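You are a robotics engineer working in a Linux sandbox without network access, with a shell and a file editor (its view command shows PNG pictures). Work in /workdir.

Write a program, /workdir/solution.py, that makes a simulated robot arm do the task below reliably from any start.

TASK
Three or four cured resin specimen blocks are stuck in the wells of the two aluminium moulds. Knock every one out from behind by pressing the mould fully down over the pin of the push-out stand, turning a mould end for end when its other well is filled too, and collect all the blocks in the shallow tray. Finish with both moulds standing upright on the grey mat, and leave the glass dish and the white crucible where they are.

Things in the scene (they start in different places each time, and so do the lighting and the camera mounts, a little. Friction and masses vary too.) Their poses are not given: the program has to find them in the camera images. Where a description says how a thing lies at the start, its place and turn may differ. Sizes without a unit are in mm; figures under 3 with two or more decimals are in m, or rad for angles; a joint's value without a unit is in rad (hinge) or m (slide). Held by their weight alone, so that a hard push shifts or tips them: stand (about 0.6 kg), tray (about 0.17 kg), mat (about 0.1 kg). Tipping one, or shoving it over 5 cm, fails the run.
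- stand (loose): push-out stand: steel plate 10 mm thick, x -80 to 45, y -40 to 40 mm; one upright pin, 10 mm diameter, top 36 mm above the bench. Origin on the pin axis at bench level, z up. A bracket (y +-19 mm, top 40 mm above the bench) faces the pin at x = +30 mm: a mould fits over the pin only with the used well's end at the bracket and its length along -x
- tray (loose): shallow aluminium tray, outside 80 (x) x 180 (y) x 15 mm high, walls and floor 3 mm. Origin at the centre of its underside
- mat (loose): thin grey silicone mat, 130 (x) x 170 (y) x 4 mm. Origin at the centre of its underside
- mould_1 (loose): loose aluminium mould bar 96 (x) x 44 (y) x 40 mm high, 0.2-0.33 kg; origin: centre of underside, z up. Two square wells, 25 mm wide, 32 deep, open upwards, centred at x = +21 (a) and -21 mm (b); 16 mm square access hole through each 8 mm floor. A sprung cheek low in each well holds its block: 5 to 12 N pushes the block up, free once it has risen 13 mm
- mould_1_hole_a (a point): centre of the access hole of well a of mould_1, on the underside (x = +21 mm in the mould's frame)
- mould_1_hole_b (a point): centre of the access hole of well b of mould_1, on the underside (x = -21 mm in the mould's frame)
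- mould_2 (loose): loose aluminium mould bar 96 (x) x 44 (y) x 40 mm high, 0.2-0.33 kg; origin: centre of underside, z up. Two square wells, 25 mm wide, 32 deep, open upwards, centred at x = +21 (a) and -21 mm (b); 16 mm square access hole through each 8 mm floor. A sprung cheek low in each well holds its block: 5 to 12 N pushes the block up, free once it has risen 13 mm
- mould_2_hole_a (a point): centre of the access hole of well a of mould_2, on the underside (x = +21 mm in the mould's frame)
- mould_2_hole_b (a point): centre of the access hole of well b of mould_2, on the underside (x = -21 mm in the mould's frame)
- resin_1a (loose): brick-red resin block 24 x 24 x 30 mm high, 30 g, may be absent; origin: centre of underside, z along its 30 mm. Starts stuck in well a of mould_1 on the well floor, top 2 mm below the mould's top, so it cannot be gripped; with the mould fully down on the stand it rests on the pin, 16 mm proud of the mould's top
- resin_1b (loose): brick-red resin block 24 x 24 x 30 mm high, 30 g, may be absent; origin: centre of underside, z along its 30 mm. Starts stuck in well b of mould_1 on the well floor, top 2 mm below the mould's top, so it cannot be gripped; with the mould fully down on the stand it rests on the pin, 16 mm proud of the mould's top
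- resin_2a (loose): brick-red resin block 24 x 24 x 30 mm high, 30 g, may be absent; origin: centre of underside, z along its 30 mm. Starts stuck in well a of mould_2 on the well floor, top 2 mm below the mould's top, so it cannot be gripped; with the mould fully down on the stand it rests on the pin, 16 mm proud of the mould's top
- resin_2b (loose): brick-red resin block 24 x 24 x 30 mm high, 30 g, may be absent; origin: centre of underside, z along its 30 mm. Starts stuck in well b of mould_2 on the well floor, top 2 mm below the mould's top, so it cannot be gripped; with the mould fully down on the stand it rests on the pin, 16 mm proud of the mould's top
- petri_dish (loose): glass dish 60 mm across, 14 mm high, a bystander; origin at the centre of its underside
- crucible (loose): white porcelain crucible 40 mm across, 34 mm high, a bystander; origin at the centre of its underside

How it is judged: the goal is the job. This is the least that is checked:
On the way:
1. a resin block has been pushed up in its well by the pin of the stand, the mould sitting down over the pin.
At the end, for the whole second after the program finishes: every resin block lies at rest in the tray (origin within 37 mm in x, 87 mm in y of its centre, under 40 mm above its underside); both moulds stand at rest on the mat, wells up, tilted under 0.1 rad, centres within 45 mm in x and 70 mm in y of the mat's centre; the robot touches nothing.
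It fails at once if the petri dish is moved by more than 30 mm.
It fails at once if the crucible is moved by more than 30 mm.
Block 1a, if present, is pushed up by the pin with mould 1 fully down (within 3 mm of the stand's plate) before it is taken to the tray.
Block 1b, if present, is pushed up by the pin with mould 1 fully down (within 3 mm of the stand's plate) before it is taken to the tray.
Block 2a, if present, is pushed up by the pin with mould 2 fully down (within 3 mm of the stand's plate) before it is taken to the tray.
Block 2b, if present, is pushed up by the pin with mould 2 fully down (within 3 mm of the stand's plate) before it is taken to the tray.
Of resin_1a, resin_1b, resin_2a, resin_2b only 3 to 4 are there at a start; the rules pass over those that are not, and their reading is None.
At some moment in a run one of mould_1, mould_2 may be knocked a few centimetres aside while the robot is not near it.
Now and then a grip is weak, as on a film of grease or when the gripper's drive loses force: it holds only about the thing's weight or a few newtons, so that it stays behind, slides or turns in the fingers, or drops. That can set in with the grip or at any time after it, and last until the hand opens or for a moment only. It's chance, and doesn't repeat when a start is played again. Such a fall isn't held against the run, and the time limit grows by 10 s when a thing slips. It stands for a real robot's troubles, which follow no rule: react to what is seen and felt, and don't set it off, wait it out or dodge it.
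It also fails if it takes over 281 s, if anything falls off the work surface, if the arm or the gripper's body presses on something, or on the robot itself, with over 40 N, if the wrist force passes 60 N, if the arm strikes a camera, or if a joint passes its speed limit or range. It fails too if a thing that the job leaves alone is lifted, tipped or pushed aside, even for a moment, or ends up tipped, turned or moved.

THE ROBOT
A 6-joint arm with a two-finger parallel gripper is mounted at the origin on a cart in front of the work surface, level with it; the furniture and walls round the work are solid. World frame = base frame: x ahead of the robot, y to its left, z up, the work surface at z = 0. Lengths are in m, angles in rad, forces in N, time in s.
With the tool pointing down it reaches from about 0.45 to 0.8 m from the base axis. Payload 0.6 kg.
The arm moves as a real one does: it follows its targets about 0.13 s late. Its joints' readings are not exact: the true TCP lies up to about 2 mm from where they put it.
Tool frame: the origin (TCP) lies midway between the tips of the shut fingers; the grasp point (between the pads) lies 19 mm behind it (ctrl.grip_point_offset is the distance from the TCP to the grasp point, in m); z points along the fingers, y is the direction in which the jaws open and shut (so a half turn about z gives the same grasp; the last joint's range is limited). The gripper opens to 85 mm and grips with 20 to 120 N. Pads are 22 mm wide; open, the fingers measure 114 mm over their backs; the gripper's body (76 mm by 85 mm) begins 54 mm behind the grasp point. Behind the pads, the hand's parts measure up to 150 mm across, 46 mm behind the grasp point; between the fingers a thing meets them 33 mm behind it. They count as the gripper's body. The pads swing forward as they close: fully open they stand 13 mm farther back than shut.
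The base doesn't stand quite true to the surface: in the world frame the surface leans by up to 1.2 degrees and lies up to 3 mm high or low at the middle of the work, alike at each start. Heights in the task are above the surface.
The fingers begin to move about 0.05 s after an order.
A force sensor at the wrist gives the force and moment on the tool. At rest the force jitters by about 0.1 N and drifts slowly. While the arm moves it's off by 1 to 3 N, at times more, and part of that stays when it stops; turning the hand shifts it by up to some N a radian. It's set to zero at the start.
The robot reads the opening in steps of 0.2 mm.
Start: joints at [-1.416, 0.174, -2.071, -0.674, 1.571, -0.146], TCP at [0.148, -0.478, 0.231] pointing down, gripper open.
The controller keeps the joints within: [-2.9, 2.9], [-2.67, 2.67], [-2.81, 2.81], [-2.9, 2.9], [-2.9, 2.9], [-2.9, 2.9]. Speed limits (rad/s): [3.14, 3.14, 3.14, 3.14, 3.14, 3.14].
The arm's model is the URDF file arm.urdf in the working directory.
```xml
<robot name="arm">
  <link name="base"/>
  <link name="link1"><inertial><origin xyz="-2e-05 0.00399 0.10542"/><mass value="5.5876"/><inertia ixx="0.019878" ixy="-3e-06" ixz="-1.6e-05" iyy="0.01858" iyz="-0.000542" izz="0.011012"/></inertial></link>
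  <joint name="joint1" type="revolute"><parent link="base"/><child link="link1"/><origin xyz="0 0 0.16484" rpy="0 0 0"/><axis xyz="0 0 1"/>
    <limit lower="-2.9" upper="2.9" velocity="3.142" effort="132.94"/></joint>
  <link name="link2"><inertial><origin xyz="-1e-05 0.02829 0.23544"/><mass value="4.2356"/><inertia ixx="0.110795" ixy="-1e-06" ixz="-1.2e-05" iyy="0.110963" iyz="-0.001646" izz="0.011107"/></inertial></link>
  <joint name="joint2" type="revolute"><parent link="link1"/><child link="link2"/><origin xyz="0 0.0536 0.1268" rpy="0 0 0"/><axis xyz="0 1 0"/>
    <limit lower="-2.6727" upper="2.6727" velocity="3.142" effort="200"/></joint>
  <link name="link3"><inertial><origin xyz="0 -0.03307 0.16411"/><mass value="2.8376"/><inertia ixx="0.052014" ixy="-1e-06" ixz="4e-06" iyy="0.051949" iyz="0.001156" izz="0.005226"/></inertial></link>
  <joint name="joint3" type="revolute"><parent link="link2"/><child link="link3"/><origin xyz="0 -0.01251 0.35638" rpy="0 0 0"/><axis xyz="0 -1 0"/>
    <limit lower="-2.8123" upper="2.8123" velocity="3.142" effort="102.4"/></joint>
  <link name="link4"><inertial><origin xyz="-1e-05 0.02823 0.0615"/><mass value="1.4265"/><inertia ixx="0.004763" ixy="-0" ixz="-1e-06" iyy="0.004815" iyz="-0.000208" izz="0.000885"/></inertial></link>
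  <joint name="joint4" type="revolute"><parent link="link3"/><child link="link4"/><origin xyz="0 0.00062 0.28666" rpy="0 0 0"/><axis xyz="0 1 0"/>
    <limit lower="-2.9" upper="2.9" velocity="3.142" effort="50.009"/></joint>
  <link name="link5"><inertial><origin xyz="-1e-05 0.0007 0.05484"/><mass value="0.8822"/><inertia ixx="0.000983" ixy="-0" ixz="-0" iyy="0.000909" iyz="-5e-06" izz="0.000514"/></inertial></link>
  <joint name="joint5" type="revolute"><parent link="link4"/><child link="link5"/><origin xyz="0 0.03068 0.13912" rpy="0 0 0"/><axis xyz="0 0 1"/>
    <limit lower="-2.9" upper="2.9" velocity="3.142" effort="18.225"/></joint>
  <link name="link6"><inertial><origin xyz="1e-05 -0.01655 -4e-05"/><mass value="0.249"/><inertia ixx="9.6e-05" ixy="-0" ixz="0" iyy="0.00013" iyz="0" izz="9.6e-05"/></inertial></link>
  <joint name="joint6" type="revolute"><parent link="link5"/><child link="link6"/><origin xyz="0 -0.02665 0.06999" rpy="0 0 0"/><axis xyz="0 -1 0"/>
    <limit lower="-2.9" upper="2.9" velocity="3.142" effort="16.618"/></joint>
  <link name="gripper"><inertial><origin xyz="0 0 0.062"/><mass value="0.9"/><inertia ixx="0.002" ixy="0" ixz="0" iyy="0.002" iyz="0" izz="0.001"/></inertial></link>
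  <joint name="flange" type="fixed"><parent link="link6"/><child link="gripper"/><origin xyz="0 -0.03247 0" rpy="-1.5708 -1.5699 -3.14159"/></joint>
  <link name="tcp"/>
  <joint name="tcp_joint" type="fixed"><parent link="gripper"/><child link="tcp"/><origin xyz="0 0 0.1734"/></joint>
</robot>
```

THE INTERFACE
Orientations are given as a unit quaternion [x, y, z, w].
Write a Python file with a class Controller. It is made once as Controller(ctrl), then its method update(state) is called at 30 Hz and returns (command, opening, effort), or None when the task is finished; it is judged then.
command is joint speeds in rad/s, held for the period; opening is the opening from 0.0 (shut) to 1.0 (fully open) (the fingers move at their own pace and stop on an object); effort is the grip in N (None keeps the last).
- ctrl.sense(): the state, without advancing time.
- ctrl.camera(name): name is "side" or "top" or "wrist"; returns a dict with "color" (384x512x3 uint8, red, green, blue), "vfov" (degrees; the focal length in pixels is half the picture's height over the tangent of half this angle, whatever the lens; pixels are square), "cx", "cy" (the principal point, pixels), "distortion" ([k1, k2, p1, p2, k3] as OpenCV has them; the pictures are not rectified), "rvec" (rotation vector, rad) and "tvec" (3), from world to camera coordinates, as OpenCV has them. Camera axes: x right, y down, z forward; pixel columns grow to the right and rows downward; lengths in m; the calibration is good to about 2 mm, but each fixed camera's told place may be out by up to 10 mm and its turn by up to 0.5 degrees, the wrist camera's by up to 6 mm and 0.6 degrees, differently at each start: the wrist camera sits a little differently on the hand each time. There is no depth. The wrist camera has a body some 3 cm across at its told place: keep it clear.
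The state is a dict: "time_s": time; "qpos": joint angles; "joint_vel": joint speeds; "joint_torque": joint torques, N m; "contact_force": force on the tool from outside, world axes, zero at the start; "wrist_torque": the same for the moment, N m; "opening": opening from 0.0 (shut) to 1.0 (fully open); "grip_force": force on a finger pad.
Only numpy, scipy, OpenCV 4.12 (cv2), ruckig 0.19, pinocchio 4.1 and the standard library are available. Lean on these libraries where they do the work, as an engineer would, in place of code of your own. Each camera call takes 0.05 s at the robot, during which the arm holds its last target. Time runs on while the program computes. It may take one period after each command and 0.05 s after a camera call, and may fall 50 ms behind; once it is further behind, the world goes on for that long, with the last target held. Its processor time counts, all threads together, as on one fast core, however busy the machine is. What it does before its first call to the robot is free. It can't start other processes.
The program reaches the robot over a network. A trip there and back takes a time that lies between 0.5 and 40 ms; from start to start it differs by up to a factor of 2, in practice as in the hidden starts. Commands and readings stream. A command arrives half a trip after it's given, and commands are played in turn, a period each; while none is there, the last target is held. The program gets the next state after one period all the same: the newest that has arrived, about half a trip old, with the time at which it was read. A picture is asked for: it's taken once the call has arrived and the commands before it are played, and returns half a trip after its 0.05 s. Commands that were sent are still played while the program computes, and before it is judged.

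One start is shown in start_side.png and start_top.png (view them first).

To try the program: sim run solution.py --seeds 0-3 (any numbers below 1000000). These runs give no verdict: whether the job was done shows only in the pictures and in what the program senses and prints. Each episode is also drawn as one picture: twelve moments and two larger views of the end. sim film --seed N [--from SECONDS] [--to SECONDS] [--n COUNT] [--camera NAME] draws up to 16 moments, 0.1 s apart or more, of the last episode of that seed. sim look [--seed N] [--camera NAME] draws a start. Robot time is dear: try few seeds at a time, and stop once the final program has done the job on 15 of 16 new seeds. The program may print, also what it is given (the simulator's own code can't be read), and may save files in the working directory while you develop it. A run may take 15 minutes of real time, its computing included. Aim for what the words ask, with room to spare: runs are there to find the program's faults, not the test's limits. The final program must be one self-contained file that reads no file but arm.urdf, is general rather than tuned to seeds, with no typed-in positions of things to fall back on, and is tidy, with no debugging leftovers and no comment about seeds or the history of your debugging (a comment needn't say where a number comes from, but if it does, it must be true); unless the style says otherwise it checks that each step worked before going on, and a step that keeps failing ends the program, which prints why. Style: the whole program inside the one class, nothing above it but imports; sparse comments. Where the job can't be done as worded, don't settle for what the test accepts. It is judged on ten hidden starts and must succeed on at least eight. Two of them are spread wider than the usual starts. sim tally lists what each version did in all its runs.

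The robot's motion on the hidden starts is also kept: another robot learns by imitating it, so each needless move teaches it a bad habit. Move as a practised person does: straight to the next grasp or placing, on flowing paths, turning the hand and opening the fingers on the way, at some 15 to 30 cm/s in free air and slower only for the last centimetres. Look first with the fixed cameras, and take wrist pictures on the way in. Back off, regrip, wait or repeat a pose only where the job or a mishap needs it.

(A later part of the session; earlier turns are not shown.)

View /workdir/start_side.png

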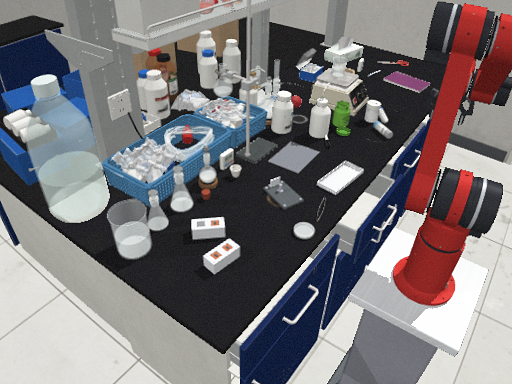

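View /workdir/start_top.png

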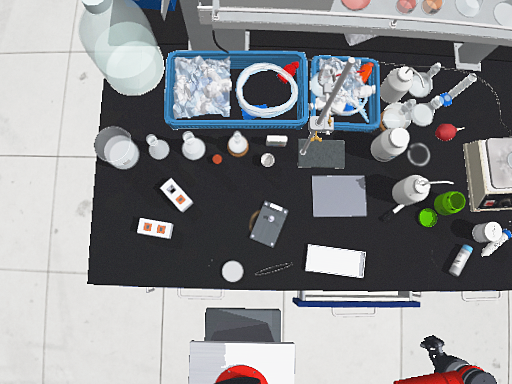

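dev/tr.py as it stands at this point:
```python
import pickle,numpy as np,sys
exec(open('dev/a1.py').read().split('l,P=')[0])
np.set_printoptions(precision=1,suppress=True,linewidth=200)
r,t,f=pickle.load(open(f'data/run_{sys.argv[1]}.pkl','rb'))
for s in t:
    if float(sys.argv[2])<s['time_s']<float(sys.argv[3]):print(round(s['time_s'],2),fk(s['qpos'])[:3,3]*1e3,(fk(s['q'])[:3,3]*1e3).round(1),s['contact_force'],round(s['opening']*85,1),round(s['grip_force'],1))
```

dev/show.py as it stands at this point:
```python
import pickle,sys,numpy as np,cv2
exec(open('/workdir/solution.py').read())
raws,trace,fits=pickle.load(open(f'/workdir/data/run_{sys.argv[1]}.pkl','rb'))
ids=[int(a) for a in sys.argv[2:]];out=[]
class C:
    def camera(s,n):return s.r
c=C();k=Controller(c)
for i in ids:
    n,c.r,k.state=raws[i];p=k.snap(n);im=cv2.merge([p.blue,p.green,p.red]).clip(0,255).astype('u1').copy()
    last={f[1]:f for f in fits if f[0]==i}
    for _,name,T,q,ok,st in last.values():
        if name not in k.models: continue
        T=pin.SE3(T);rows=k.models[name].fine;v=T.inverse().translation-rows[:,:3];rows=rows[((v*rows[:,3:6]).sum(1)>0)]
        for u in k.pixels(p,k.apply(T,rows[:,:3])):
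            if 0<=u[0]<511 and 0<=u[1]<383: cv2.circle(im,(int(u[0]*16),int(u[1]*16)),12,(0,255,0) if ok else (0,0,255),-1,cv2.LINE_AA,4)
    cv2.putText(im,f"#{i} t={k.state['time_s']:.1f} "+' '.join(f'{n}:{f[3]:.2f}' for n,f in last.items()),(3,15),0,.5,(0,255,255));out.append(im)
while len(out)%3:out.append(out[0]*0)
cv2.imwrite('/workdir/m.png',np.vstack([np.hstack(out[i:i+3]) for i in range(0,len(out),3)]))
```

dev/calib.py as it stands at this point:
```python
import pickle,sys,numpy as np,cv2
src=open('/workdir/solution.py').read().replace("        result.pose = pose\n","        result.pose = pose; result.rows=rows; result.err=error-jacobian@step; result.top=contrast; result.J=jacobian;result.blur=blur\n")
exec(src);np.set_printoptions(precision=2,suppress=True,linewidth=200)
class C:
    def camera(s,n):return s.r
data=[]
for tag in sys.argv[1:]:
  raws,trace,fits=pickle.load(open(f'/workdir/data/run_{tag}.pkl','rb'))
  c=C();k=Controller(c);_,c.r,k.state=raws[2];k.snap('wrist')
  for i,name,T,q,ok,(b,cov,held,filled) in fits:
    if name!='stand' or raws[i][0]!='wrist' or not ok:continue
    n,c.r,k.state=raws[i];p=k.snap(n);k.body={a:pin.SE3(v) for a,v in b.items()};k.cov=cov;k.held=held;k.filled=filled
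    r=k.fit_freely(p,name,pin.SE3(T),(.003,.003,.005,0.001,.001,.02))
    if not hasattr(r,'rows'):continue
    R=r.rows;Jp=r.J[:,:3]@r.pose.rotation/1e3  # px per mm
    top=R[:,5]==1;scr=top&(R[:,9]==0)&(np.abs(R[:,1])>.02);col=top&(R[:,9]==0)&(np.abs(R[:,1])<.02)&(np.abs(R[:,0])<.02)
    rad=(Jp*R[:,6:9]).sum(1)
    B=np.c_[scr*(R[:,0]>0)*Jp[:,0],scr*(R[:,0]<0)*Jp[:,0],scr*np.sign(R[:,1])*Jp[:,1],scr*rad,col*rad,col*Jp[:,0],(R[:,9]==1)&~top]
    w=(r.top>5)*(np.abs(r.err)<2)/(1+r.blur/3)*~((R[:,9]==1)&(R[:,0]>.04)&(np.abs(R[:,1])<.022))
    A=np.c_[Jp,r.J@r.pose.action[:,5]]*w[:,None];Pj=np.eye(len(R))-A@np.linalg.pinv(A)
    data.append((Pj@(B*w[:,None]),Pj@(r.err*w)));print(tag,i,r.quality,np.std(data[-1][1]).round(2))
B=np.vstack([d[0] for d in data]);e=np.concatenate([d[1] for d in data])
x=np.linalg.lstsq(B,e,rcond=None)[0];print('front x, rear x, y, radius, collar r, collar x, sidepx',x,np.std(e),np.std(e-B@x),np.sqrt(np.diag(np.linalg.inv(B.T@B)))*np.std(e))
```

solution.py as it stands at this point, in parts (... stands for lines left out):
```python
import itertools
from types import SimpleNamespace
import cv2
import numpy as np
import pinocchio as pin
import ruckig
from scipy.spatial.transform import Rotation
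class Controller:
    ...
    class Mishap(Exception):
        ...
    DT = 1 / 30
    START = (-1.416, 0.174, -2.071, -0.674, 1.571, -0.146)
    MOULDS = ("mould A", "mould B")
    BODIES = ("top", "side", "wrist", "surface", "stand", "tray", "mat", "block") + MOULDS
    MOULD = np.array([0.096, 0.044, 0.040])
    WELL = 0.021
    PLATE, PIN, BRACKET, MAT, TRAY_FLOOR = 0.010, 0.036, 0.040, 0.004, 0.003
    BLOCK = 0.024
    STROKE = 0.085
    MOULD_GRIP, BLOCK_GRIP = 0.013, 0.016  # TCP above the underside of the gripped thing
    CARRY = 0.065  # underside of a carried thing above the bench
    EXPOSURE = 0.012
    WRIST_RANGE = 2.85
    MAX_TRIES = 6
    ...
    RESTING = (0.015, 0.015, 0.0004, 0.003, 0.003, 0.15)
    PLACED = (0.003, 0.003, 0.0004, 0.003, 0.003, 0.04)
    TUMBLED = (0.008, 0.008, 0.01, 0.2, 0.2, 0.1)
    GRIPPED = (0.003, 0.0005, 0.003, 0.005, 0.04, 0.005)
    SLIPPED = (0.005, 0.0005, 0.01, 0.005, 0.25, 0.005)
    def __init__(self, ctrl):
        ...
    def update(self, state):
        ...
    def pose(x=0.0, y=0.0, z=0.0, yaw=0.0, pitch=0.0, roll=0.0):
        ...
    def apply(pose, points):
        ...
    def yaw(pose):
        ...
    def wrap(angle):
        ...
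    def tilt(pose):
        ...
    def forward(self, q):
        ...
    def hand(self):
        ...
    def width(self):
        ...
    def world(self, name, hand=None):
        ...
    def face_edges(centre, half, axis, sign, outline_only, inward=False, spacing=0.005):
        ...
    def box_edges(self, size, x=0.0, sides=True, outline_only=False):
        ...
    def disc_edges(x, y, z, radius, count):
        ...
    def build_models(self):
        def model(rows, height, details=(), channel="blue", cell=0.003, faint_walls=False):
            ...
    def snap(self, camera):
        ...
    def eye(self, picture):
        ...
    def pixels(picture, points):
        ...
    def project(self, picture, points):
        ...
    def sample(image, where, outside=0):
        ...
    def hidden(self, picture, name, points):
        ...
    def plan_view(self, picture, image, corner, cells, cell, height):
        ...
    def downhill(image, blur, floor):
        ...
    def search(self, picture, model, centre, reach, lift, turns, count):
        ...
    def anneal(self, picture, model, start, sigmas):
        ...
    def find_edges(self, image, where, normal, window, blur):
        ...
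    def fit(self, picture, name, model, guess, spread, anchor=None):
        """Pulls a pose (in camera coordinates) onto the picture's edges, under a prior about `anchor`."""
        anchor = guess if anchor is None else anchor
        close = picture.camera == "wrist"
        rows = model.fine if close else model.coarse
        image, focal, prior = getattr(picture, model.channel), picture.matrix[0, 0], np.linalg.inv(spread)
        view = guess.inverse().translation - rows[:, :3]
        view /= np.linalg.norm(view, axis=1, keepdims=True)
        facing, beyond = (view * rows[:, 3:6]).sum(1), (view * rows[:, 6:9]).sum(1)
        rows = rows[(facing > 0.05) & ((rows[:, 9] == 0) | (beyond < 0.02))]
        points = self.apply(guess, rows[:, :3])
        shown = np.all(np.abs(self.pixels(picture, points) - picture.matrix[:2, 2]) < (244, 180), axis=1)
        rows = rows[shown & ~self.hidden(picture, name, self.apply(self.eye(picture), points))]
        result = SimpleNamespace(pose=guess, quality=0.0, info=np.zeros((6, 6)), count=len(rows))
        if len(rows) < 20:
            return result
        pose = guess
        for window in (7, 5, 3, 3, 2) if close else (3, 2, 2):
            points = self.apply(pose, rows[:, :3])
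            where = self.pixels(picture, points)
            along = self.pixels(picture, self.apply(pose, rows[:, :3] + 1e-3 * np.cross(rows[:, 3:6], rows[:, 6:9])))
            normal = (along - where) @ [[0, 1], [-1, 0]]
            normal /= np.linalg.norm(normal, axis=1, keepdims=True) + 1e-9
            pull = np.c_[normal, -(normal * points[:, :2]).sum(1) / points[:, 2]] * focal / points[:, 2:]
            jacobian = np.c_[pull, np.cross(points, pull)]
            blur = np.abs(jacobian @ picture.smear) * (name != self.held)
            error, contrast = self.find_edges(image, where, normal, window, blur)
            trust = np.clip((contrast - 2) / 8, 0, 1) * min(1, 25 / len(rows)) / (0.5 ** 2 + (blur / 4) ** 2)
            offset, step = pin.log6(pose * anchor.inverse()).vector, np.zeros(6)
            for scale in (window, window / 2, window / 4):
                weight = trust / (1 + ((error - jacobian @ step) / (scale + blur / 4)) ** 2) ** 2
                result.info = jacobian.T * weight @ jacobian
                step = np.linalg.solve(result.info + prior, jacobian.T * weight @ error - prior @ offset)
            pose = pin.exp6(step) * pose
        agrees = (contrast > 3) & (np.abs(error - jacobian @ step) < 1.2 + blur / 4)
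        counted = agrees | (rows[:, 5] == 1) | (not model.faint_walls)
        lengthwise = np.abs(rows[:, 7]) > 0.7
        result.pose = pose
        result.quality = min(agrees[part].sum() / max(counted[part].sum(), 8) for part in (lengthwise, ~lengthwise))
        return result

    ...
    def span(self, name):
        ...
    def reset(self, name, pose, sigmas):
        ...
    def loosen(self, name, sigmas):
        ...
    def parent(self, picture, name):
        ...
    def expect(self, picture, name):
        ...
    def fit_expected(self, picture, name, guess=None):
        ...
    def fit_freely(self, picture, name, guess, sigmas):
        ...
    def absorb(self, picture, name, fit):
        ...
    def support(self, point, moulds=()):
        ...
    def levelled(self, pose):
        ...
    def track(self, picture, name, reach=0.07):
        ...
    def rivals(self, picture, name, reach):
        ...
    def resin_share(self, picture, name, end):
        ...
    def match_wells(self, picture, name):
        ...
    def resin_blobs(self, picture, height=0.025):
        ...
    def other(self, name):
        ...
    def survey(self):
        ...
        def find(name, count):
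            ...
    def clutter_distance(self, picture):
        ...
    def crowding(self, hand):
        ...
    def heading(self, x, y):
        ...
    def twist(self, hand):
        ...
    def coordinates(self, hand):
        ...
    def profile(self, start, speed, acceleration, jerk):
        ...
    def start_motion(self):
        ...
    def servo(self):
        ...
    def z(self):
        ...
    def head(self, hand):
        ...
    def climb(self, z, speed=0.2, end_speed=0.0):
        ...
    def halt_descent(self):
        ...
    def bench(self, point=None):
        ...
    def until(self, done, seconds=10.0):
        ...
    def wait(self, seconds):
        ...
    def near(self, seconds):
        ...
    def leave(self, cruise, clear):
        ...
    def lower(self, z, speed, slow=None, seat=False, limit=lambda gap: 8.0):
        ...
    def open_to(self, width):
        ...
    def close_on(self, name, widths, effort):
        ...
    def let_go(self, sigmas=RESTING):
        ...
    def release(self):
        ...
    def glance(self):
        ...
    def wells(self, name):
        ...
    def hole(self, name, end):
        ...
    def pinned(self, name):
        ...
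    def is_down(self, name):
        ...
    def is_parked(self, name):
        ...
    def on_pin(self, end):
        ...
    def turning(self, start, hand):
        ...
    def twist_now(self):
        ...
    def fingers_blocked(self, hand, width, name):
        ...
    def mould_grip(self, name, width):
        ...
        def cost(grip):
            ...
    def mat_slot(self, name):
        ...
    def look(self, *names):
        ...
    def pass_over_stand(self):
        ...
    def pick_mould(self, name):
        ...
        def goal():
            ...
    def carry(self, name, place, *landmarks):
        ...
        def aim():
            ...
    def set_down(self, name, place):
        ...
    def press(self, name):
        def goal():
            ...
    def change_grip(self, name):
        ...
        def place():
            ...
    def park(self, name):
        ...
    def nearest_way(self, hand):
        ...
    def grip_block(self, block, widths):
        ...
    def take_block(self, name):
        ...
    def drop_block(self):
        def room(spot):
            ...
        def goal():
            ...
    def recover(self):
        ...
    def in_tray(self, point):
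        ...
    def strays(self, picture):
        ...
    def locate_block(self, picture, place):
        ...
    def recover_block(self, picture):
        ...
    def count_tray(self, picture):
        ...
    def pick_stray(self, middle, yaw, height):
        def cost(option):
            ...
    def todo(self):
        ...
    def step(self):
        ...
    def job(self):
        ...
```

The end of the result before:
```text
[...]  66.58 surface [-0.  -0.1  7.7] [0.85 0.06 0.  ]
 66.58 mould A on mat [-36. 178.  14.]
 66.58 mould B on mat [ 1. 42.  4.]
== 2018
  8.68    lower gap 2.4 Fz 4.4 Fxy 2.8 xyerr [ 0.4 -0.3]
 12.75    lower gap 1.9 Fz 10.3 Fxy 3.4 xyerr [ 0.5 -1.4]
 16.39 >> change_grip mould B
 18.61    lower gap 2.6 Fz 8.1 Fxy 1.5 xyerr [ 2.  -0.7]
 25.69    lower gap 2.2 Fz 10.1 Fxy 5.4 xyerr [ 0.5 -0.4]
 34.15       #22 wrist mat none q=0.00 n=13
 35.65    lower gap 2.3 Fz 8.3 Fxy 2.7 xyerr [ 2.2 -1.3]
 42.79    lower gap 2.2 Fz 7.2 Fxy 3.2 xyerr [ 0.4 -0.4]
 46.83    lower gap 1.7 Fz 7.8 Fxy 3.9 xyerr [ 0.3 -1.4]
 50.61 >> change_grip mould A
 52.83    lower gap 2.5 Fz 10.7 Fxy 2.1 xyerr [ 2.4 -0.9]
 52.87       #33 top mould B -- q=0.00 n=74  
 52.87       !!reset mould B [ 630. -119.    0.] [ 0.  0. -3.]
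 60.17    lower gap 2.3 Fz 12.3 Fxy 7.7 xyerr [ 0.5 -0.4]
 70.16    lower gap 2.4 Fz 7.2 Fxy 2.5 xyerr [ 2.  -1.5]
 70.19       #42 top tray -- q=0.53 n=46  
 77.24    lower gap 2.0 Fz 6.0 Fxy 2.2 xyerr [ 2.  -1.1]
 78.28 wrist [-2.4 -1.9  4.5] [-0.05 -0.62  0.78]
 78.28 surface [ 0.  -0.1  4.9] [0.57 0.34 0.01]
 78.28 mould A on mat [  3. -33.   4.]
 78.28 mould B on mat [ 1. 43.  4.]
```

```bash
cd /workdir; head -40 data/log_2011.txt; python dev/tr.py 2011 7.3 8.8; head -30 data/log_2013.txt;  python dev/show.py 2011 7 8 10 11 12 13; cp m.png m2.png; python dev/show.py 2013 3 5 7 8 31 32 37 38 24
```

View /workdir/m2.png

View /workdir/m.png

```text
  0.00       #0 top stand OK q=0.89 n=56 d=[ 0.  -0.4 -4.2] dyaw=-0.5 
  0.00       #0 top mat OK q=1.00 n=56 d=[ 1.3 -0.1 -1.7] dyaw=-0.9 
  0.00       #0 top tray OK q=1.00 n=64 d=[ 1.2 -4.2 -1.9] dyaw=-0.1 
  0.00       #0 top mould A OK q=1.00 n=74 d=[0.4 1.3 0.9] dyaw=2.0 
  0.00       #0 top mould B OK q=1.00 n=74 d=[-0.2  1.6  0.2] dyaw=-1.0 
  2.25 >> pick_mould mould B
  2.38       #3 wrist stand OK q=0.82 n=100 d=[4.5 0.6 2.5] dyaw=0.8 
  2.94       #4 wrist mould B OK q=1.00 n=82 d=[ 1.5 -0.5  4.2] dyaw=0.9 
  3.69       #5 wrist mould B OK q=1.00 n=58 d=[ 0.3 -2.4  0.2] dyaw=-0.3 
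  4.44    lower gap 0.1 Fz 1.3 Fxy 1.9 xyerr [-1.5 -0. ]
  4.78    width 42.7 76.31517291069031
  5.11 >> press mould B
  5.41       #6 wrist mould B OK q=1.00 n=30 d=[ 0.  -0.   0.6] dyaw=-0.2 held [-26.2  -0.  -13.6][-0.1  0.6 -0.3]
  5.49       #6 wrist stand OK q=1.00 n=22 d=[ 1.3 -3.7  0.6] dyaw=-0.7 
  6.03       #7 wrist mould B OK q=1.00 n=34 d=[0.2 0.  0. ] dyaw=-0.2 held [-24.4   0.  -14. ][-0.2  0.3 -0.6]
  6.11       #7 wrist stand OK q=1.00 n=40 d=[ 0.3  0.6 -0.7] dyaw=0.1 
  7.44    lower gap 1.8 Fz 6.5 Fxy 3.1 xyerr [ 0.4 -0.4]
  7.44       #8 wrist mould B OK q=0.88 n=21 d=[0.1 0.  0.1] dyaw=-0.1 held [-24.2   0.  -13.8][-0.2  0.4 -0.7]
  7.53       #8 wrist stand OK q=1.00 n=38 d=[-0.2  0.6 -0.3] dyaw=0.0 
  7.59       #9 top mould A OK q=1.00 n=74 d=[ 0.  -0.1  0. ] dyaw=0.0 
  7.59       #9 top tray OK q=1.00 n=64 d=[ 0.  -0.1 -0.2] dyaw=-0.0 
  7.67 >> take_block mould B
  8.41 !!MISHAP the fingers missed block
  8.41 >> recover
  9.31       #10 wrist stand OK q=1.00 n=76 d=[ 0.6 -0.6 -0.2] dyaw=0.2 
  9.31       #10 wrist mould B OK q=0.87 n=83 d=[-0.3 -0.6  0.4] dyaw=-0.7 
  9.31 >> pick_stray
 10.90    lower gap 47.4 Fz 14.7 Fxy 2.3 xyerr [ 4.9 -0.6]
 10.90 !!MISHAP the fingers met something on the way down to the block
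 10.90 >> recover
 11.73       #11 wrist stand OK q=0.79 n=58 d=[ 4.8 -1.2 -0.2] dyaw=0.2 
 11.73       #11 wrist mould B OK q=0.91 n=100 d=[1.4 0.1 0.3] dyaw=0.0 
 11.73 >> pick_stray
 13.05    lower gap 32.8 Fz 22.3 Fxy 3.8 xyerr [ 3.1 -0.7]
 13.05 !!MISHAP the fingers met something on the way down to the block
 13.05 >> recover
 13.95       #12 wrist stand OK q=0.79 n=57 d=[ 0.  -0.  -0.1] dyaw=0.0 
 13.95       #12 wrist mould B OK q=0.91 n=100 d=[0.5 0.3 0.3] dyaw=-0.1 
 13.95 >> pick_stray
 15.27    lower gap 32.8 Fz 23.9 Fxy 5.1 xyerr [ 3.3 -0.8]
7.31 [582.4 -12.7  25. ] [584.  -12.7  23.7] [-0.3  0.  -4.5] 42.7 75.4
7.34 [583.  -12.7  24.7] [584.  -12.7  23.2] [-0.9  1.3 -3.2] 42.7 75.6
7.38 [583.9 -12.8  24.8] [584.  -12.7  22.7] [ 2.6  0.8 -1.1] 42.7 75.4
7.41 [584.1 -13.   24.7] [584.  -12.7  24.7] [-0.8  1.1  4.5] 42.7 76.2
7.44 [584.4 -13.1  24.6] [584.  -12.7  24.7] [-1.4  0.6  6.5] 42.7 76.6
7.53 [584.7 -13.2  24.7] [584.  -12.7  24.7] [0.8 0.6 4.6] 42.7 76.6
7.56 [584.7 -13.1  24.7] [584.  -12.7  24.7] [1.2 0.2 3.8] 42.7 76.5
7.59 [584.7 -13.2  24.7] [584.  -12.7  24.7] [1.9 0.2 2.6] 42.7 76.3
7.67 [583.7 -12.9  23.8] [584.  -12.8  24.7] [0.5 1.3 0.3] 51.0 0.0
7.71 [583.5 -12.9  23.7] [583.7 -12.9  25.2] [ 1.   0.7 -0.2] 54.3 0.0
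7.74 [583.8 -12.9  24. ] [583.1 -13.2  26.4] [1.4 0.6 0.5] 54.7 0.0
7.78 [584.1 -13.   24.4] [582.5 -13.5  28.6] [ 1.4 -0.1  0.7] 54.7 0.0
7.81 [584.  -13.1  24.6] [581.9 -13.8  31.7] [1.8 0.2 0.2] 54.7 0.0
7.84 [583.6 -13.1  24.9] [581.6 -14.   35.5] [1.6 0.7 0.1] 54.7 0.0
7.88 [582.7 -13.1  25.7] [581.6 -14.   39.4] [ 0.9  0.3 -0.3] 54.7 0.0
7.91 [581.9 -13.4  27.2] [581.6 -14.   43.2] [ 0.3 -0.3 -1.2] 54.7 0.0
7.94 [581.3 -13.6  29.6] [581.6 -14.   46.4] [-0.5  1.2 -1. ] 54.7 0.0
7.97 [581.2 -13.9  33.1] [581.6 -14.   48.8] [0.4 1.4 0.5] 54.7 0.0
8.01 [581.6 -14.   37.2] [581.6 -14.   50. ] [ 0.6  0.8 -0.2] 54.7 0.0
8.04 [582.2 -14.2  41.5] [581.6 -14.   50.5] [ 0.8 -0.4 -0.5] 54.7 0.0
8.07 [582.8 -14.3  45.4] [581.6 -14.   50.6] [ 0.4 -0.1  0.5] 54.7 0.0
8.11 [583.3 -14.4  48.6] [581.6 -14.   50.6] [1.6 0.6 1.2] 54.7 0.0
8.14 [583.5 -14.4  50.6] [581.6 -14.   50.6] [2.1 0.5 0.4] 54.7 0.0
8.18 [583.3 -14.4  51.6] [581.6 -14.   50.6] [2.1 0.  1. ] 54.7 0.0
8.21 [582.8 -14.4  51.7] [581.6 -14.   50.6] [1.4 0.2 0.6] 53.4 0.0
8.24 [582.2 -14.3  51.3] [581.6 -14.   50.6] [ 0.9 -0.1  0.2] 48.8 0.0
8.28 [581.7 -14.   50.8] [581.6 -14.   50.6] [ 0.8 -2.3  1.7] 44.0 1.5
8.31 [582.  -14.1  51.3] [581.6 -14.   50.6] [1.3 0.1 0.1] 41.1 30.5
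8.34 [582.1 -14.1  51.3] [581.6 -14.   50.6] [0.7 0.3 4.4] 40.7 30.2
8.38 [582.1 -14.1  51.3] [581.6 -14.   50.6] [1.2 0.5 2. ] 40.7 31.3
8.41 [582.1 -14.1  51.3] [581.6 -14.   50.7] [1.2 0.3 2.9] 40.7 30.9
8.44 [582.1 -14.1  51.3] [581.6 -14.   51.1] [1.3 0.4 2.5] 40.7 31.0
8.47 [581.9 -14.2  51.1] [581.6 -14.   52.3] [ 2.2  0.3 -0.7] 42.0 10.5
8.51 [581.2 -14.3  50.4] [581.6 -14.   54.5] [ 1.5 -0.  -0.9] 46.6 0.0
8.54 [580.6 -14.3  49.9] [581.6 -14.   57.8] [ 0.6 -0.1 -0.9] 51.2 0.0
8.57 [580.4 -14.4  50. ] [581.6 -14.   62.3] [ 0.9  0.2 -1. ] 52.5 0.0
8.61 [580.2 -14.7  50.8] [581.6 -14.   67.8] [ 0.7 -0.  -0.7] 52.7 0.0
8.64 [580.  -14.9  52.5] [581.6 -14.   74. ] [ 1.1  0.3 -0.5] 52.7 0.0
8.68 [579.8 -14.9  55.2] [581.6 -14.   80.6] [ 0.9  0.  -0.8] 52.7 0.0
8.71 [579.8 -14.7  59.1] [581.6 -14.   87.3] [-0.2  0.4 -1.1] 52.7 0.0
8.74 [579.8 -14.5  64. ] [581.6 -14.   94. ] [ 0.6  1.1 -0.9] 52.7 0.0
8.78 [579.9 -14.4  69.6] [581.6 -13.8 100.6] [1.3 0.5 0.2] 52.7 0.0
  0.00       #0 top stand OK q=0.89 n=56 d=[ 0.3 -1.2 -3.8] dyaw=-3.1 
  0.00       #0 top mat OK q=1.00 n=56 d=[-0.4  0.3 -1.9] dyaw=1.3 
  0.00       #0 top tray OK q=1.00 n=64 d=[ 0.2 -2.8 -1.6] dyaw=-1.0 
  0.00       #0 top mould A OK q=1.00 n=74 d=[1.  2.1 0. ] dyaw=1.7 
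  0.00       #0 top mould B OK q=1.00 n=74 d=[ 0.4 -0.5  0.7] dyaw=-0.7 
  2.25 >> pick_mould mould B
  2.55       #3 wrist stand OK q=0.97 n=92 d=[ 0.4 -3.6  7.6] dyaw=1.4 
  3.87       #4 wrist mould B OK q=0.97 n=83 d=[-1.5 -3.5  4.5] dyaw=0.8 
  4.26       #5 wrist mould B OK q=0.96 n=86 d=[-0.5 -0.5  0.8] dyaw=0.2 
  4.97    lower gap 1.1 Fz 1.5 Fxy 1.3 xyerr [-1.4 -0.4]
  5.31    width 42.5 75.11615753173828
  5.64 >> press mould B
  6.88       #6 wrist mould B OK q=0.92 n=54 d=[ 0.1 -0.1  0.4] dyaw=-0.2 held [  0.5  -0.1 -14. ][  0.    0.2 179.8]
  6.96       #6 wrist stand OK q=0.81 n=55 d=[-0.3 -0.4 -0.8] dyaw=-0.1 
  7.46       #7 wrist mould B OK q=0.92 n=54 d=[-0. -0.  0.] dyaw=-0.1 held [ -0.1  -0.2 -14.1][  0.1   0.2 179.7]
  7.54       #7 wrist stand OK q=1.00 n=42 d=[ 0.  -0.4 -0.5] dyaw=0.0 
  8.84    lower gap 3.6 Fz 12.5 Fxy 3.9 xyerr [ 1.2 -0.4]
  8.84       #8 wrist mould B OK q=0.86 n=28 d=[-0.1 -0.1  0.1] dyaw=-0.0 held [ -0.1  -0.3 -14.1][  0.1  -0.2 179.7]
  8.93       #8 wrist stand OK q=0.97 n=44 d=[-0.1 -0.1 -0.2] dyaw=0.0 
  8.99       #9 top mould A OK q=1.00 n=74 d=[-0.2  0.2 -0.1] dyaw=0.0 
  8.99       #9 top tray OK q=1.00 n=64 d=[ 0.1  0.  -0.1] dyaw=-0.0 
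  9.07       !!reset mould B [561. -32.  14.] [   0.   -0. -157.]
  9.07 !!MISHAP mould B did not go fully down
  9.07 >> recover
 10.07       #10 wrist stand OK q=0.98 n=74 d=[-0.1  0.  -0.2] dyaw=0.1 
 10.07       #10 wrist mould B OK q=0.91 n=68 d=[-1.2  0.3 -0.4] dyaw=0.1 
 10.07 >> pick_mould mould B
 10.46       #11 wrist mould B OK q=0.95 n=70 d=[-0.  -0.1 -0.1] dyaw=-0.0 
 11.47    lower gap 0.7 Fz 1.9 Fxy 1.7 xyerr [-1.   0.2]
 11.74    width 42.4 77.064768075943
```

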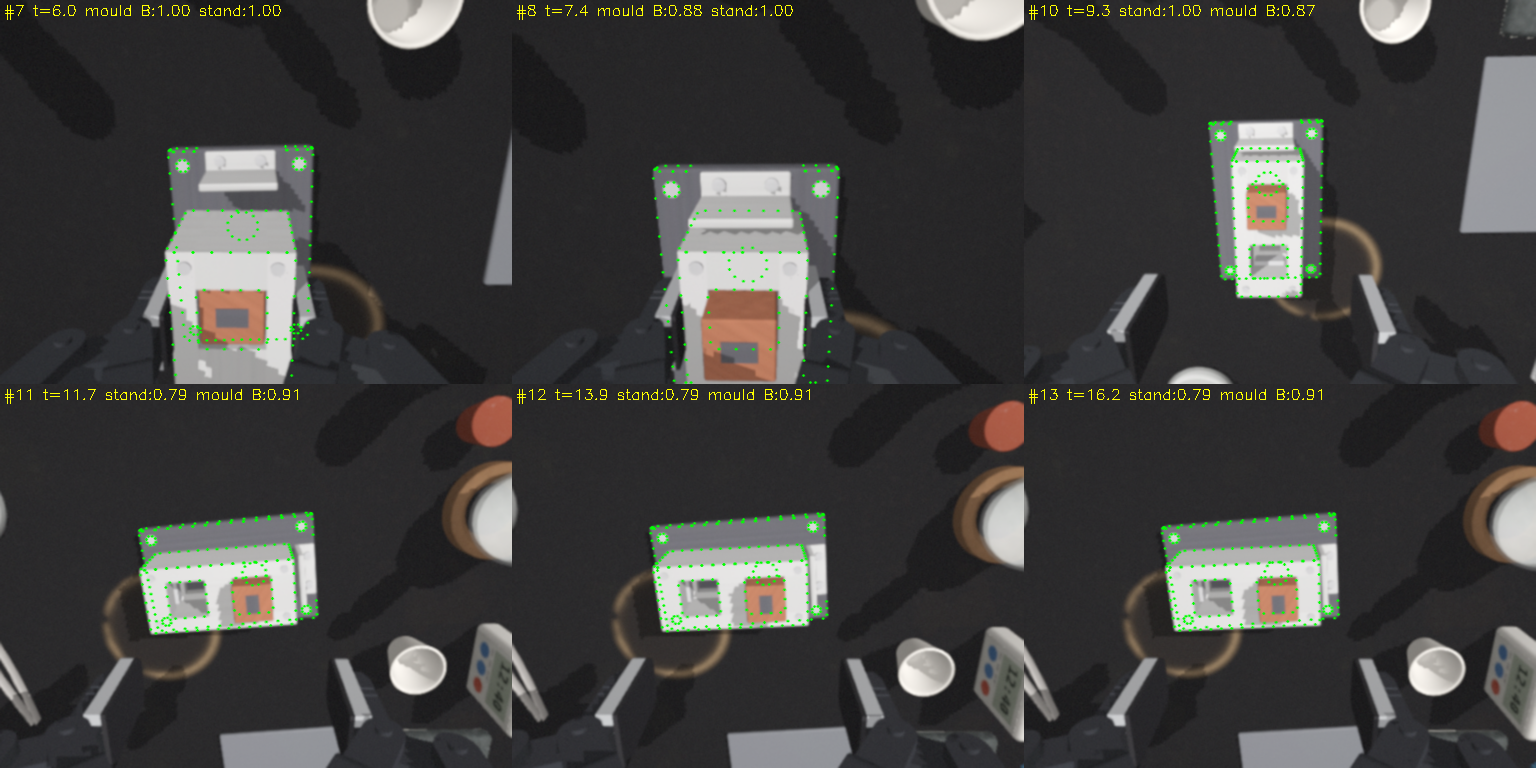

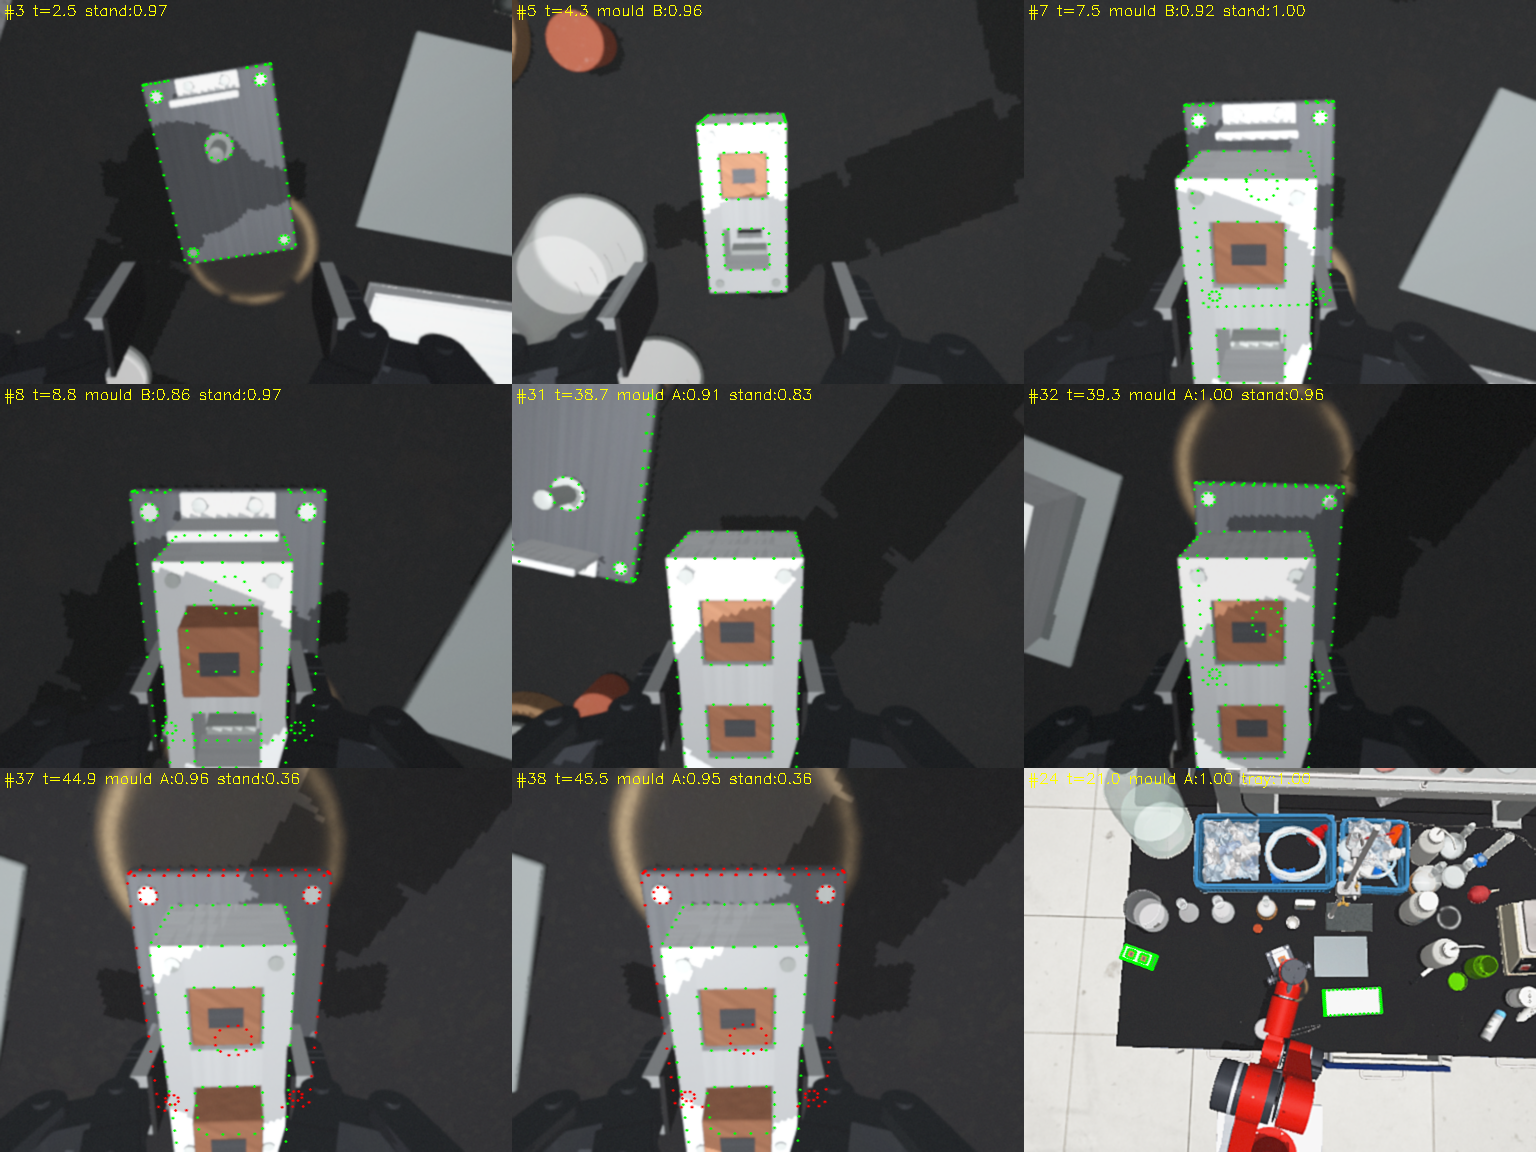

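```bash
cd /workdir; cat > dev/depth.py <<'E'
import pickle,sys,numpy as np,cv2
src=open('/workdir/solution.py').read().replace("        result.pose = pose\n","        result.pose = pose; result.rows=rows; result.err=error-jacobian@step; result.top=contrast; result.J=jacobian;result.blur=blur\n")
exec(src);np.set_printoptions(precision=2,suppress=True,linewidth=200)
class C:
    def camera(s,n):return s.r
for tag in sys.argv[1:]:
  raws,trace,fits=pickle.load(open(f'/workdir/data/run_{tag}.pkl','rb'))
  c=C();k=Controller(c);_,c.r,k.state=raws[2];k.snap('wrist');E=pin.SE3(fits[-1][5][0]['wrist']);print(tag)
  for i,name,T,q,ok,(b,cov,held,filled) in fits[:int(34)]:
    if raws[i][0]!='wrist' or not ok or name=='mat':continue
    n,c.r,k.state=raws[i];p=k.snap(n);k.body={a:pin.SE3(v) for a,v in b.items()};k.cov=cov;k.held=held;k.filled=filled
    r=k.fit_freely(p,name,pin.SE3(T),(.003,.003,.01,0.001,.001,.02))
    if not hasattr(r,'rows'):continue
    w=(r.top>5)*(np.abs(r.err)<2);Jp=r.J[:,:3]@r.pose.rotation/1e3
    A=np.c_[Jp,r.J@r.pose.action[:,5],np.ones(len(w))];x=np.linalg.lstsq(A*w[:,None],r.err*w,rcond=None)[0]
    W=p.told*E*r.pose;print(i,name,'held' if name==held else '    ','depth %.0f'%(r.pose.translation[2]*1e3),W.translation*1e3,'inhand z %.1f'%((p.hand.inverse()*W).translation[2]*1e3),'bloom %.2f dz %.1f'%(x[4],x[2]),'blur %.1f'%r.blur.mean(),np.degrees(pin.rpy.matrixToRpy(W.rotation)))
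E
python dev/depth.py 2013 2011 1903; python -c "
import pickle,cv2,numpy as np
I=[cv2.resize(pickle.load(open(f'data/run_{t}.pkl','rb'))[0][2][1]['color'][250:,20:420,::-1],None,fx=3.5,fy=3.5,interpolation=cv2.INTER_CUBIC) for t in (1903,2009,2013)]
cv2.imwrite('m.png',np.vstack(I))"
```

View /workdir/m.png

```text
2013
3 stand      depth 257 [578.3  -23.04   5.9 ] inhand z -108.8 bloom -0.21 dz 0.5 blur 2.3 [-0.18 -0.01 23.55]
4 mould B      depth 256 [635.14 163.01  11.43] inhand z -91.4 bloom 0.12 dz -0.3 blur 1.5 [ 0.28 -0.26 75.75]
5 mould B      depth 242 [635.33 162.85  11.59] inhand z -84.6 bloom 0.14 dz -0.4 blur 0.6 [ 0.37 -0.26 75.82]
6 mould B held depth 173 [585.07  34.13  74.06] inhand z -9.7 bloom 0.02 dz -0.1 blur 0.0 [  0.18   0.45 163.21]
6 stand      depth 234 [578.44 -23.92   6.39] inhand z -77.1 bloom -0.29 dz 0.4 blur 2.4 [ 0.32 -0.55 23.62]
7 mould B held depth 173 [561.77 -30.12  68.3 ] inhand z -9.8 bloom 0.13 dz -0.3 blur 0.0 [  -0.05    0.98 -158.14]
7 stand      depth 227 [577.94 -23.67   6.26] inhand z -71.9 bloom -0.27 dz 0.7 blur 0.6 [ 0.59 -0.11 23.38]
8 mould B held depth 173 [559.71 -32.51  20.61] inhand z -9.6 bloom 0.15 dz -0.5 blur 0.0 [  -0.34    0.1  -156.85]
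8 stand      depth 180 [577.91 -23.64   6.59] inhand z -23.7 bloom -0.16 dz 0.3 blur 0.2 [ 0.54 -0.54 23.38]
10 stand      depth 287 [578.14 -23.63   5.17] inhand z -136.6 bloom -0.25 dz 0.7 blur 0.2 [ 0.55 -0.19 23.5 ]
10 mould B      depth 279 [559.45 -32.32  20.33] inhand z -121.5 bloom -0.02 dz -0.2 blur 0.1 [  -0.64    0.01 -156.65]
11 mould B      depth 266 [559.25 -32.49  20.18] inhand z -109.5 bloom -0.08 dz 0.1 blur 0.7 [  -0.38   -0.16 -156.67]
12 mould B held depth 166 [557.14 -34.22  20.72] inhand z -9.3 bloom 0.07 dz -0.4 blur 0.0 [  -0.5    -4.03 -156.67]
12 stand      depth 171 [578.58 -22.97   6.61] inhand z -23.3 bloom -0.03 dz 0.3 blur 0.0 [ 0.49 -0.41 23.33]
13 mould B held depth 166 [565.73 -33.18  23.7 ] inhand z -9.8 bloom -0.02 dz 0.0 blur 0.0 [   0.15    3.25 -156.43]
13 stand      depth 179 [581.05 -23.18   6.25] inhand z -28.8 bloom -0.07 dz 0.3 blur 0.2 [ 0.41 -0.3  23.61]
15 stand      depth 288 [581.34 -23.61   4.96] inhand z -138.5 bloom -0.20 dz 0.7 blur 0.0 [ 0.46 -0.16 23.7 ]
15 mould B      depth 280 [561.83 -31.78  20.64] inhand z -122.9 bloom 0.10 dz -0.6 blur 0.0 [  -0.27    0.01 -156.12]
16 mould B      depth 268 [561.16 -31.63  19.81] inhand z -111.7 bloom -0.09 dz 0.1 blur 0.7 [  -0.65   -0.15 -156.09]
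17 mould B held depth 168 [559.53 -33.16  21.1 ] inhand z -11.1 bloom 0.22 dz -0.6 blur 0.0 [  -0.68   -3.71 -155.84]
17 stand      depth 174 [581.73 -23.01   6.49] inhand z -25.7 bloom -0.02 dz 0.3 blur 0.0 [ 0.42 -0.54 23.66]
18 mould B held depth 168 [568.64 -32.87  23.38] inhand z -12.1 bloom -0.04 dz 0.1 blur 0.0 [   0.16    2.83 -156.21]
18 stand      depth 181 [584.13 -23.27   6.21] inhand z -30.8 bloom -0.07 dz 0.3 blur 0.2 [ 0.46 -0.31 23.76]
2011
3 stand      depth 262 [587.58  -7.41  -4.34] inhand z -126.0 bloom 0.16 dz -0.5 blur 3.5 [ 0.7  -0.37  4.97]
4 mould B      depth 241 [619.91  87.74   2.34] inhand z -101.5 bloom 0.76 dz -0.7 blur 3.3 [ 1.13 -0.42  4.48]
5 mould B      depth 219 [619.76  85.88   0.6 ] inhand z -57.1 bloom 0.39 dz -1.4 blur 1.1 [ 0.46 -0.11  4.52]
6 mould B held depth 182 [614.98  77.97  63.19] inhand z -14.0 bloom 0.19 dz -0.3 blur 0.0 [ 0.21 -0.03  3.73]
6 stand      depth 255 [584.44 -14.79  -2.37] inhand z -78.8 bloom -0.00 dz -0.5 blur 1.5 [ 1.14 -0.07  4.61]
7 mould B held depth 182 [565.94 -13.3   58.68] inhand z -14.0 bloom 0.04 dz -0.1 blur 0.0 [ 0.34 -0.17  3.38]
7 stand      depth 235 [584.8  -11.9   -3.53] inhand z -76.3 bloom 0.03 dz -0.1 blur 0.4 [ 0.95 -0.06  4.73]
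8 mould B held depth 182 [564.94 -14.03  10.67] inhand z -13.9 bloom -0.00 dz -0.0 blur 0.0 [0.59 0.02 4.17]
8 stand      depth 188 [585.02 -11.38  -2.69] inhand z -27.4 bloom 0.10 dz -0.0 blur 0.3 [ 0.86 -0.59  4.71]
10 stand      depth 295 [585.63 -12.06  -3.51] inhand z -141.1 bloom -0.02 dz 0.0 blur 0.1 [ 0.57 -0.25  4.91]
10 mould B      depth 287 [565.79 -14.86  11.09] inhand z -126.5 bloom 0.02 dz 0.0 blur 0.1 [ 0.61 -0.05  3.81]
11 stand      depth 295 [585.92 -12.9   -3.48] inhand z -140.5 bloom -0.07 dz -0.1 blur 0.1 [0.46 0.01 5.03]
11 mould B      depth 282 [564.32 -14.11  10.9 ] inhand z -126.2 bloom 0.00 dz -0.1 blur 0.1 [0.78 0.18 3.84]
12 stand      depth 296 [585.91 -12.89  -3.58] inhand z -140.9 bloom -0.09 dz 0.0 blur 0.1 [0.44 0.02 5.02]
12 mould B      depth 283 [565.47 -14.33  10.8 ] inhand z -126.6 bloom 0.00 dz 0.0 blur 0.1 [0.78 0.3  3.21]
13 stand      depth 296 [586.38 -12.92  -3.46] inhand z -141.4 bloom -0.10 dz 0.0 blur 0.1 [ 0.42 -0.01  5.16]
13 mould B      depth 283 [566.39 -14.57  10.59] inhand z -127.4 bloom -0.01 dz 0.1 blur 0.1 [0.82 0.43 2.89]
14 stand      depth 296 [587.29 -12.9   -3.55] inhand z -141.4 bloom -0.09 dz 0.0 blur 0.2 [0.43 0.01 5.42]
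14 mould B      depth 283 [567.24 -14.73  10.49] inhand z -127.4 bloom -0.01 dz 0.1 blur 0.2 [0.81 0.55 2.82]
1903
3 stand      depth 280 [ 504.66 -103.69   -4.59] inhand z -124.8 bloom -0.12 dz 0.5 blur 2.5 [ -0.05   0.48 -41.38]
4 mould B      depth 262 [556.56 214.53   4.01] inhand z -103.1 bloom 0.25 dz -0.5 blur 2.7 [ -0.72  -0.53 145.08]
5 mould B      depth 251 [556.23 213.57   3.82] inhand z -93.3 bloom 0.11 dz -0.2 blur 0.5 [ -0.21  -0.5  145.39]
6 mould B held depth 176 [503.18 -13.88  64.05] inhand z -15.3 bloom -0.01 dz 0.0 blur 0.0 [  0.89   0.37 -82.19]
7 mould B held depth 176 [487.04 -85.83  58.59] inhand z -15.2 bloom 0.02 dz -0.1 blur 0.0 [  1.31   0.45 -42.65]
7 stand      depth 241 [ 504.94 -106.03   -0.34] inhand z -73.9 bloom -0.12 dz -0.1 blur 0.5 [  0.66  -0.02 -41.45]
8 mould B held depth 176 [491.98 -93.52  12.1 ] inhand z -15.1 bloom -0.02 dz -0.2 blur 0.0 [  1.22   0.6  -41.49]
8 stand      depth 195 [ 506.85 -106.65   -0.65] inhand z -28.0 bloom -0.26 dz 0.6 blur 0.3 [  0.61   0.29 -41.45]
12 mould B      depth 243 [490.74 -92.91  11.73] inhand z -83.2 bloom 0.26 dz -0.1 blur 3.1 [  0.28   0.31 -42.41]
13 mould B held depth 176 [ 523.46 -156.26   63.73] inhand z -13.6 bloom -0.09 dz -0.1 blur 0.0 [  0.05   0.72 -27.45]
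15 mould A      depth 279 [425.27 257.66   5.72] inhand z -115.4 bloom 0.18 dz -0.5 blur 2.6 [ -0.37  -0.47 160.88]
16 mould A held depth 176 [464.08  24.54  64.84] inhand z -14.0 bloom 0.08 dz -0.2 blur 0.0 [  0.02  -0.87 144.32]
16 stand      depth 200 [ 506.78 -109.28   -1.88] inhand z -78.8 bloom -0.34 dz 0.4 blur 4.6 [  0.41   0.64 -41.81]
17 mould A held depth 176 [488.13 -90.51  58.22] inhand z -14.0 bloom 0.07 dz -0.3 blur 0.0 [ -0.14  -0.72 137.89]
17 stand      depth 225 [ 505.85 -106.18   -2.29] inhand z -74.2 bloom -0.08 dz 0.2 blur 0.7 [  0.41   0.42 -41.39]
18 mould A held depth 176 [494.85 -94.58  11.75] inhand z -13.9 bloom 0.20 dz -0.5 blur 0.0 [ -0.51  -0.06 138.39]
21 mould A      depth 243 [489.95 -91.07  11.59] inhand z -82.8 bloom 0.32 dz -0.4 blur 3.2 [ -0.41  -0.53 138.54]
22 mould A      depth 239 [489.71 -92.1   11.61] inhand z -79.9 bloom 0.04 dz -0.2 blur 0.4 [ -0.1   -0.39 138.64]
23 mould A held depth 175 [489.28 -91.65  66.45] inhand z -13.1 bloom 0.00 dz -0.1 blur 0.0 [  0.67   0.03 -87.28]
23 stand      depth 244 [ 504.54 -104.9    -1.41] inhand z -80.9 bloom -0.12 dz -0.0 blur 1.4 [  0.02   0.35 -41.14]
```

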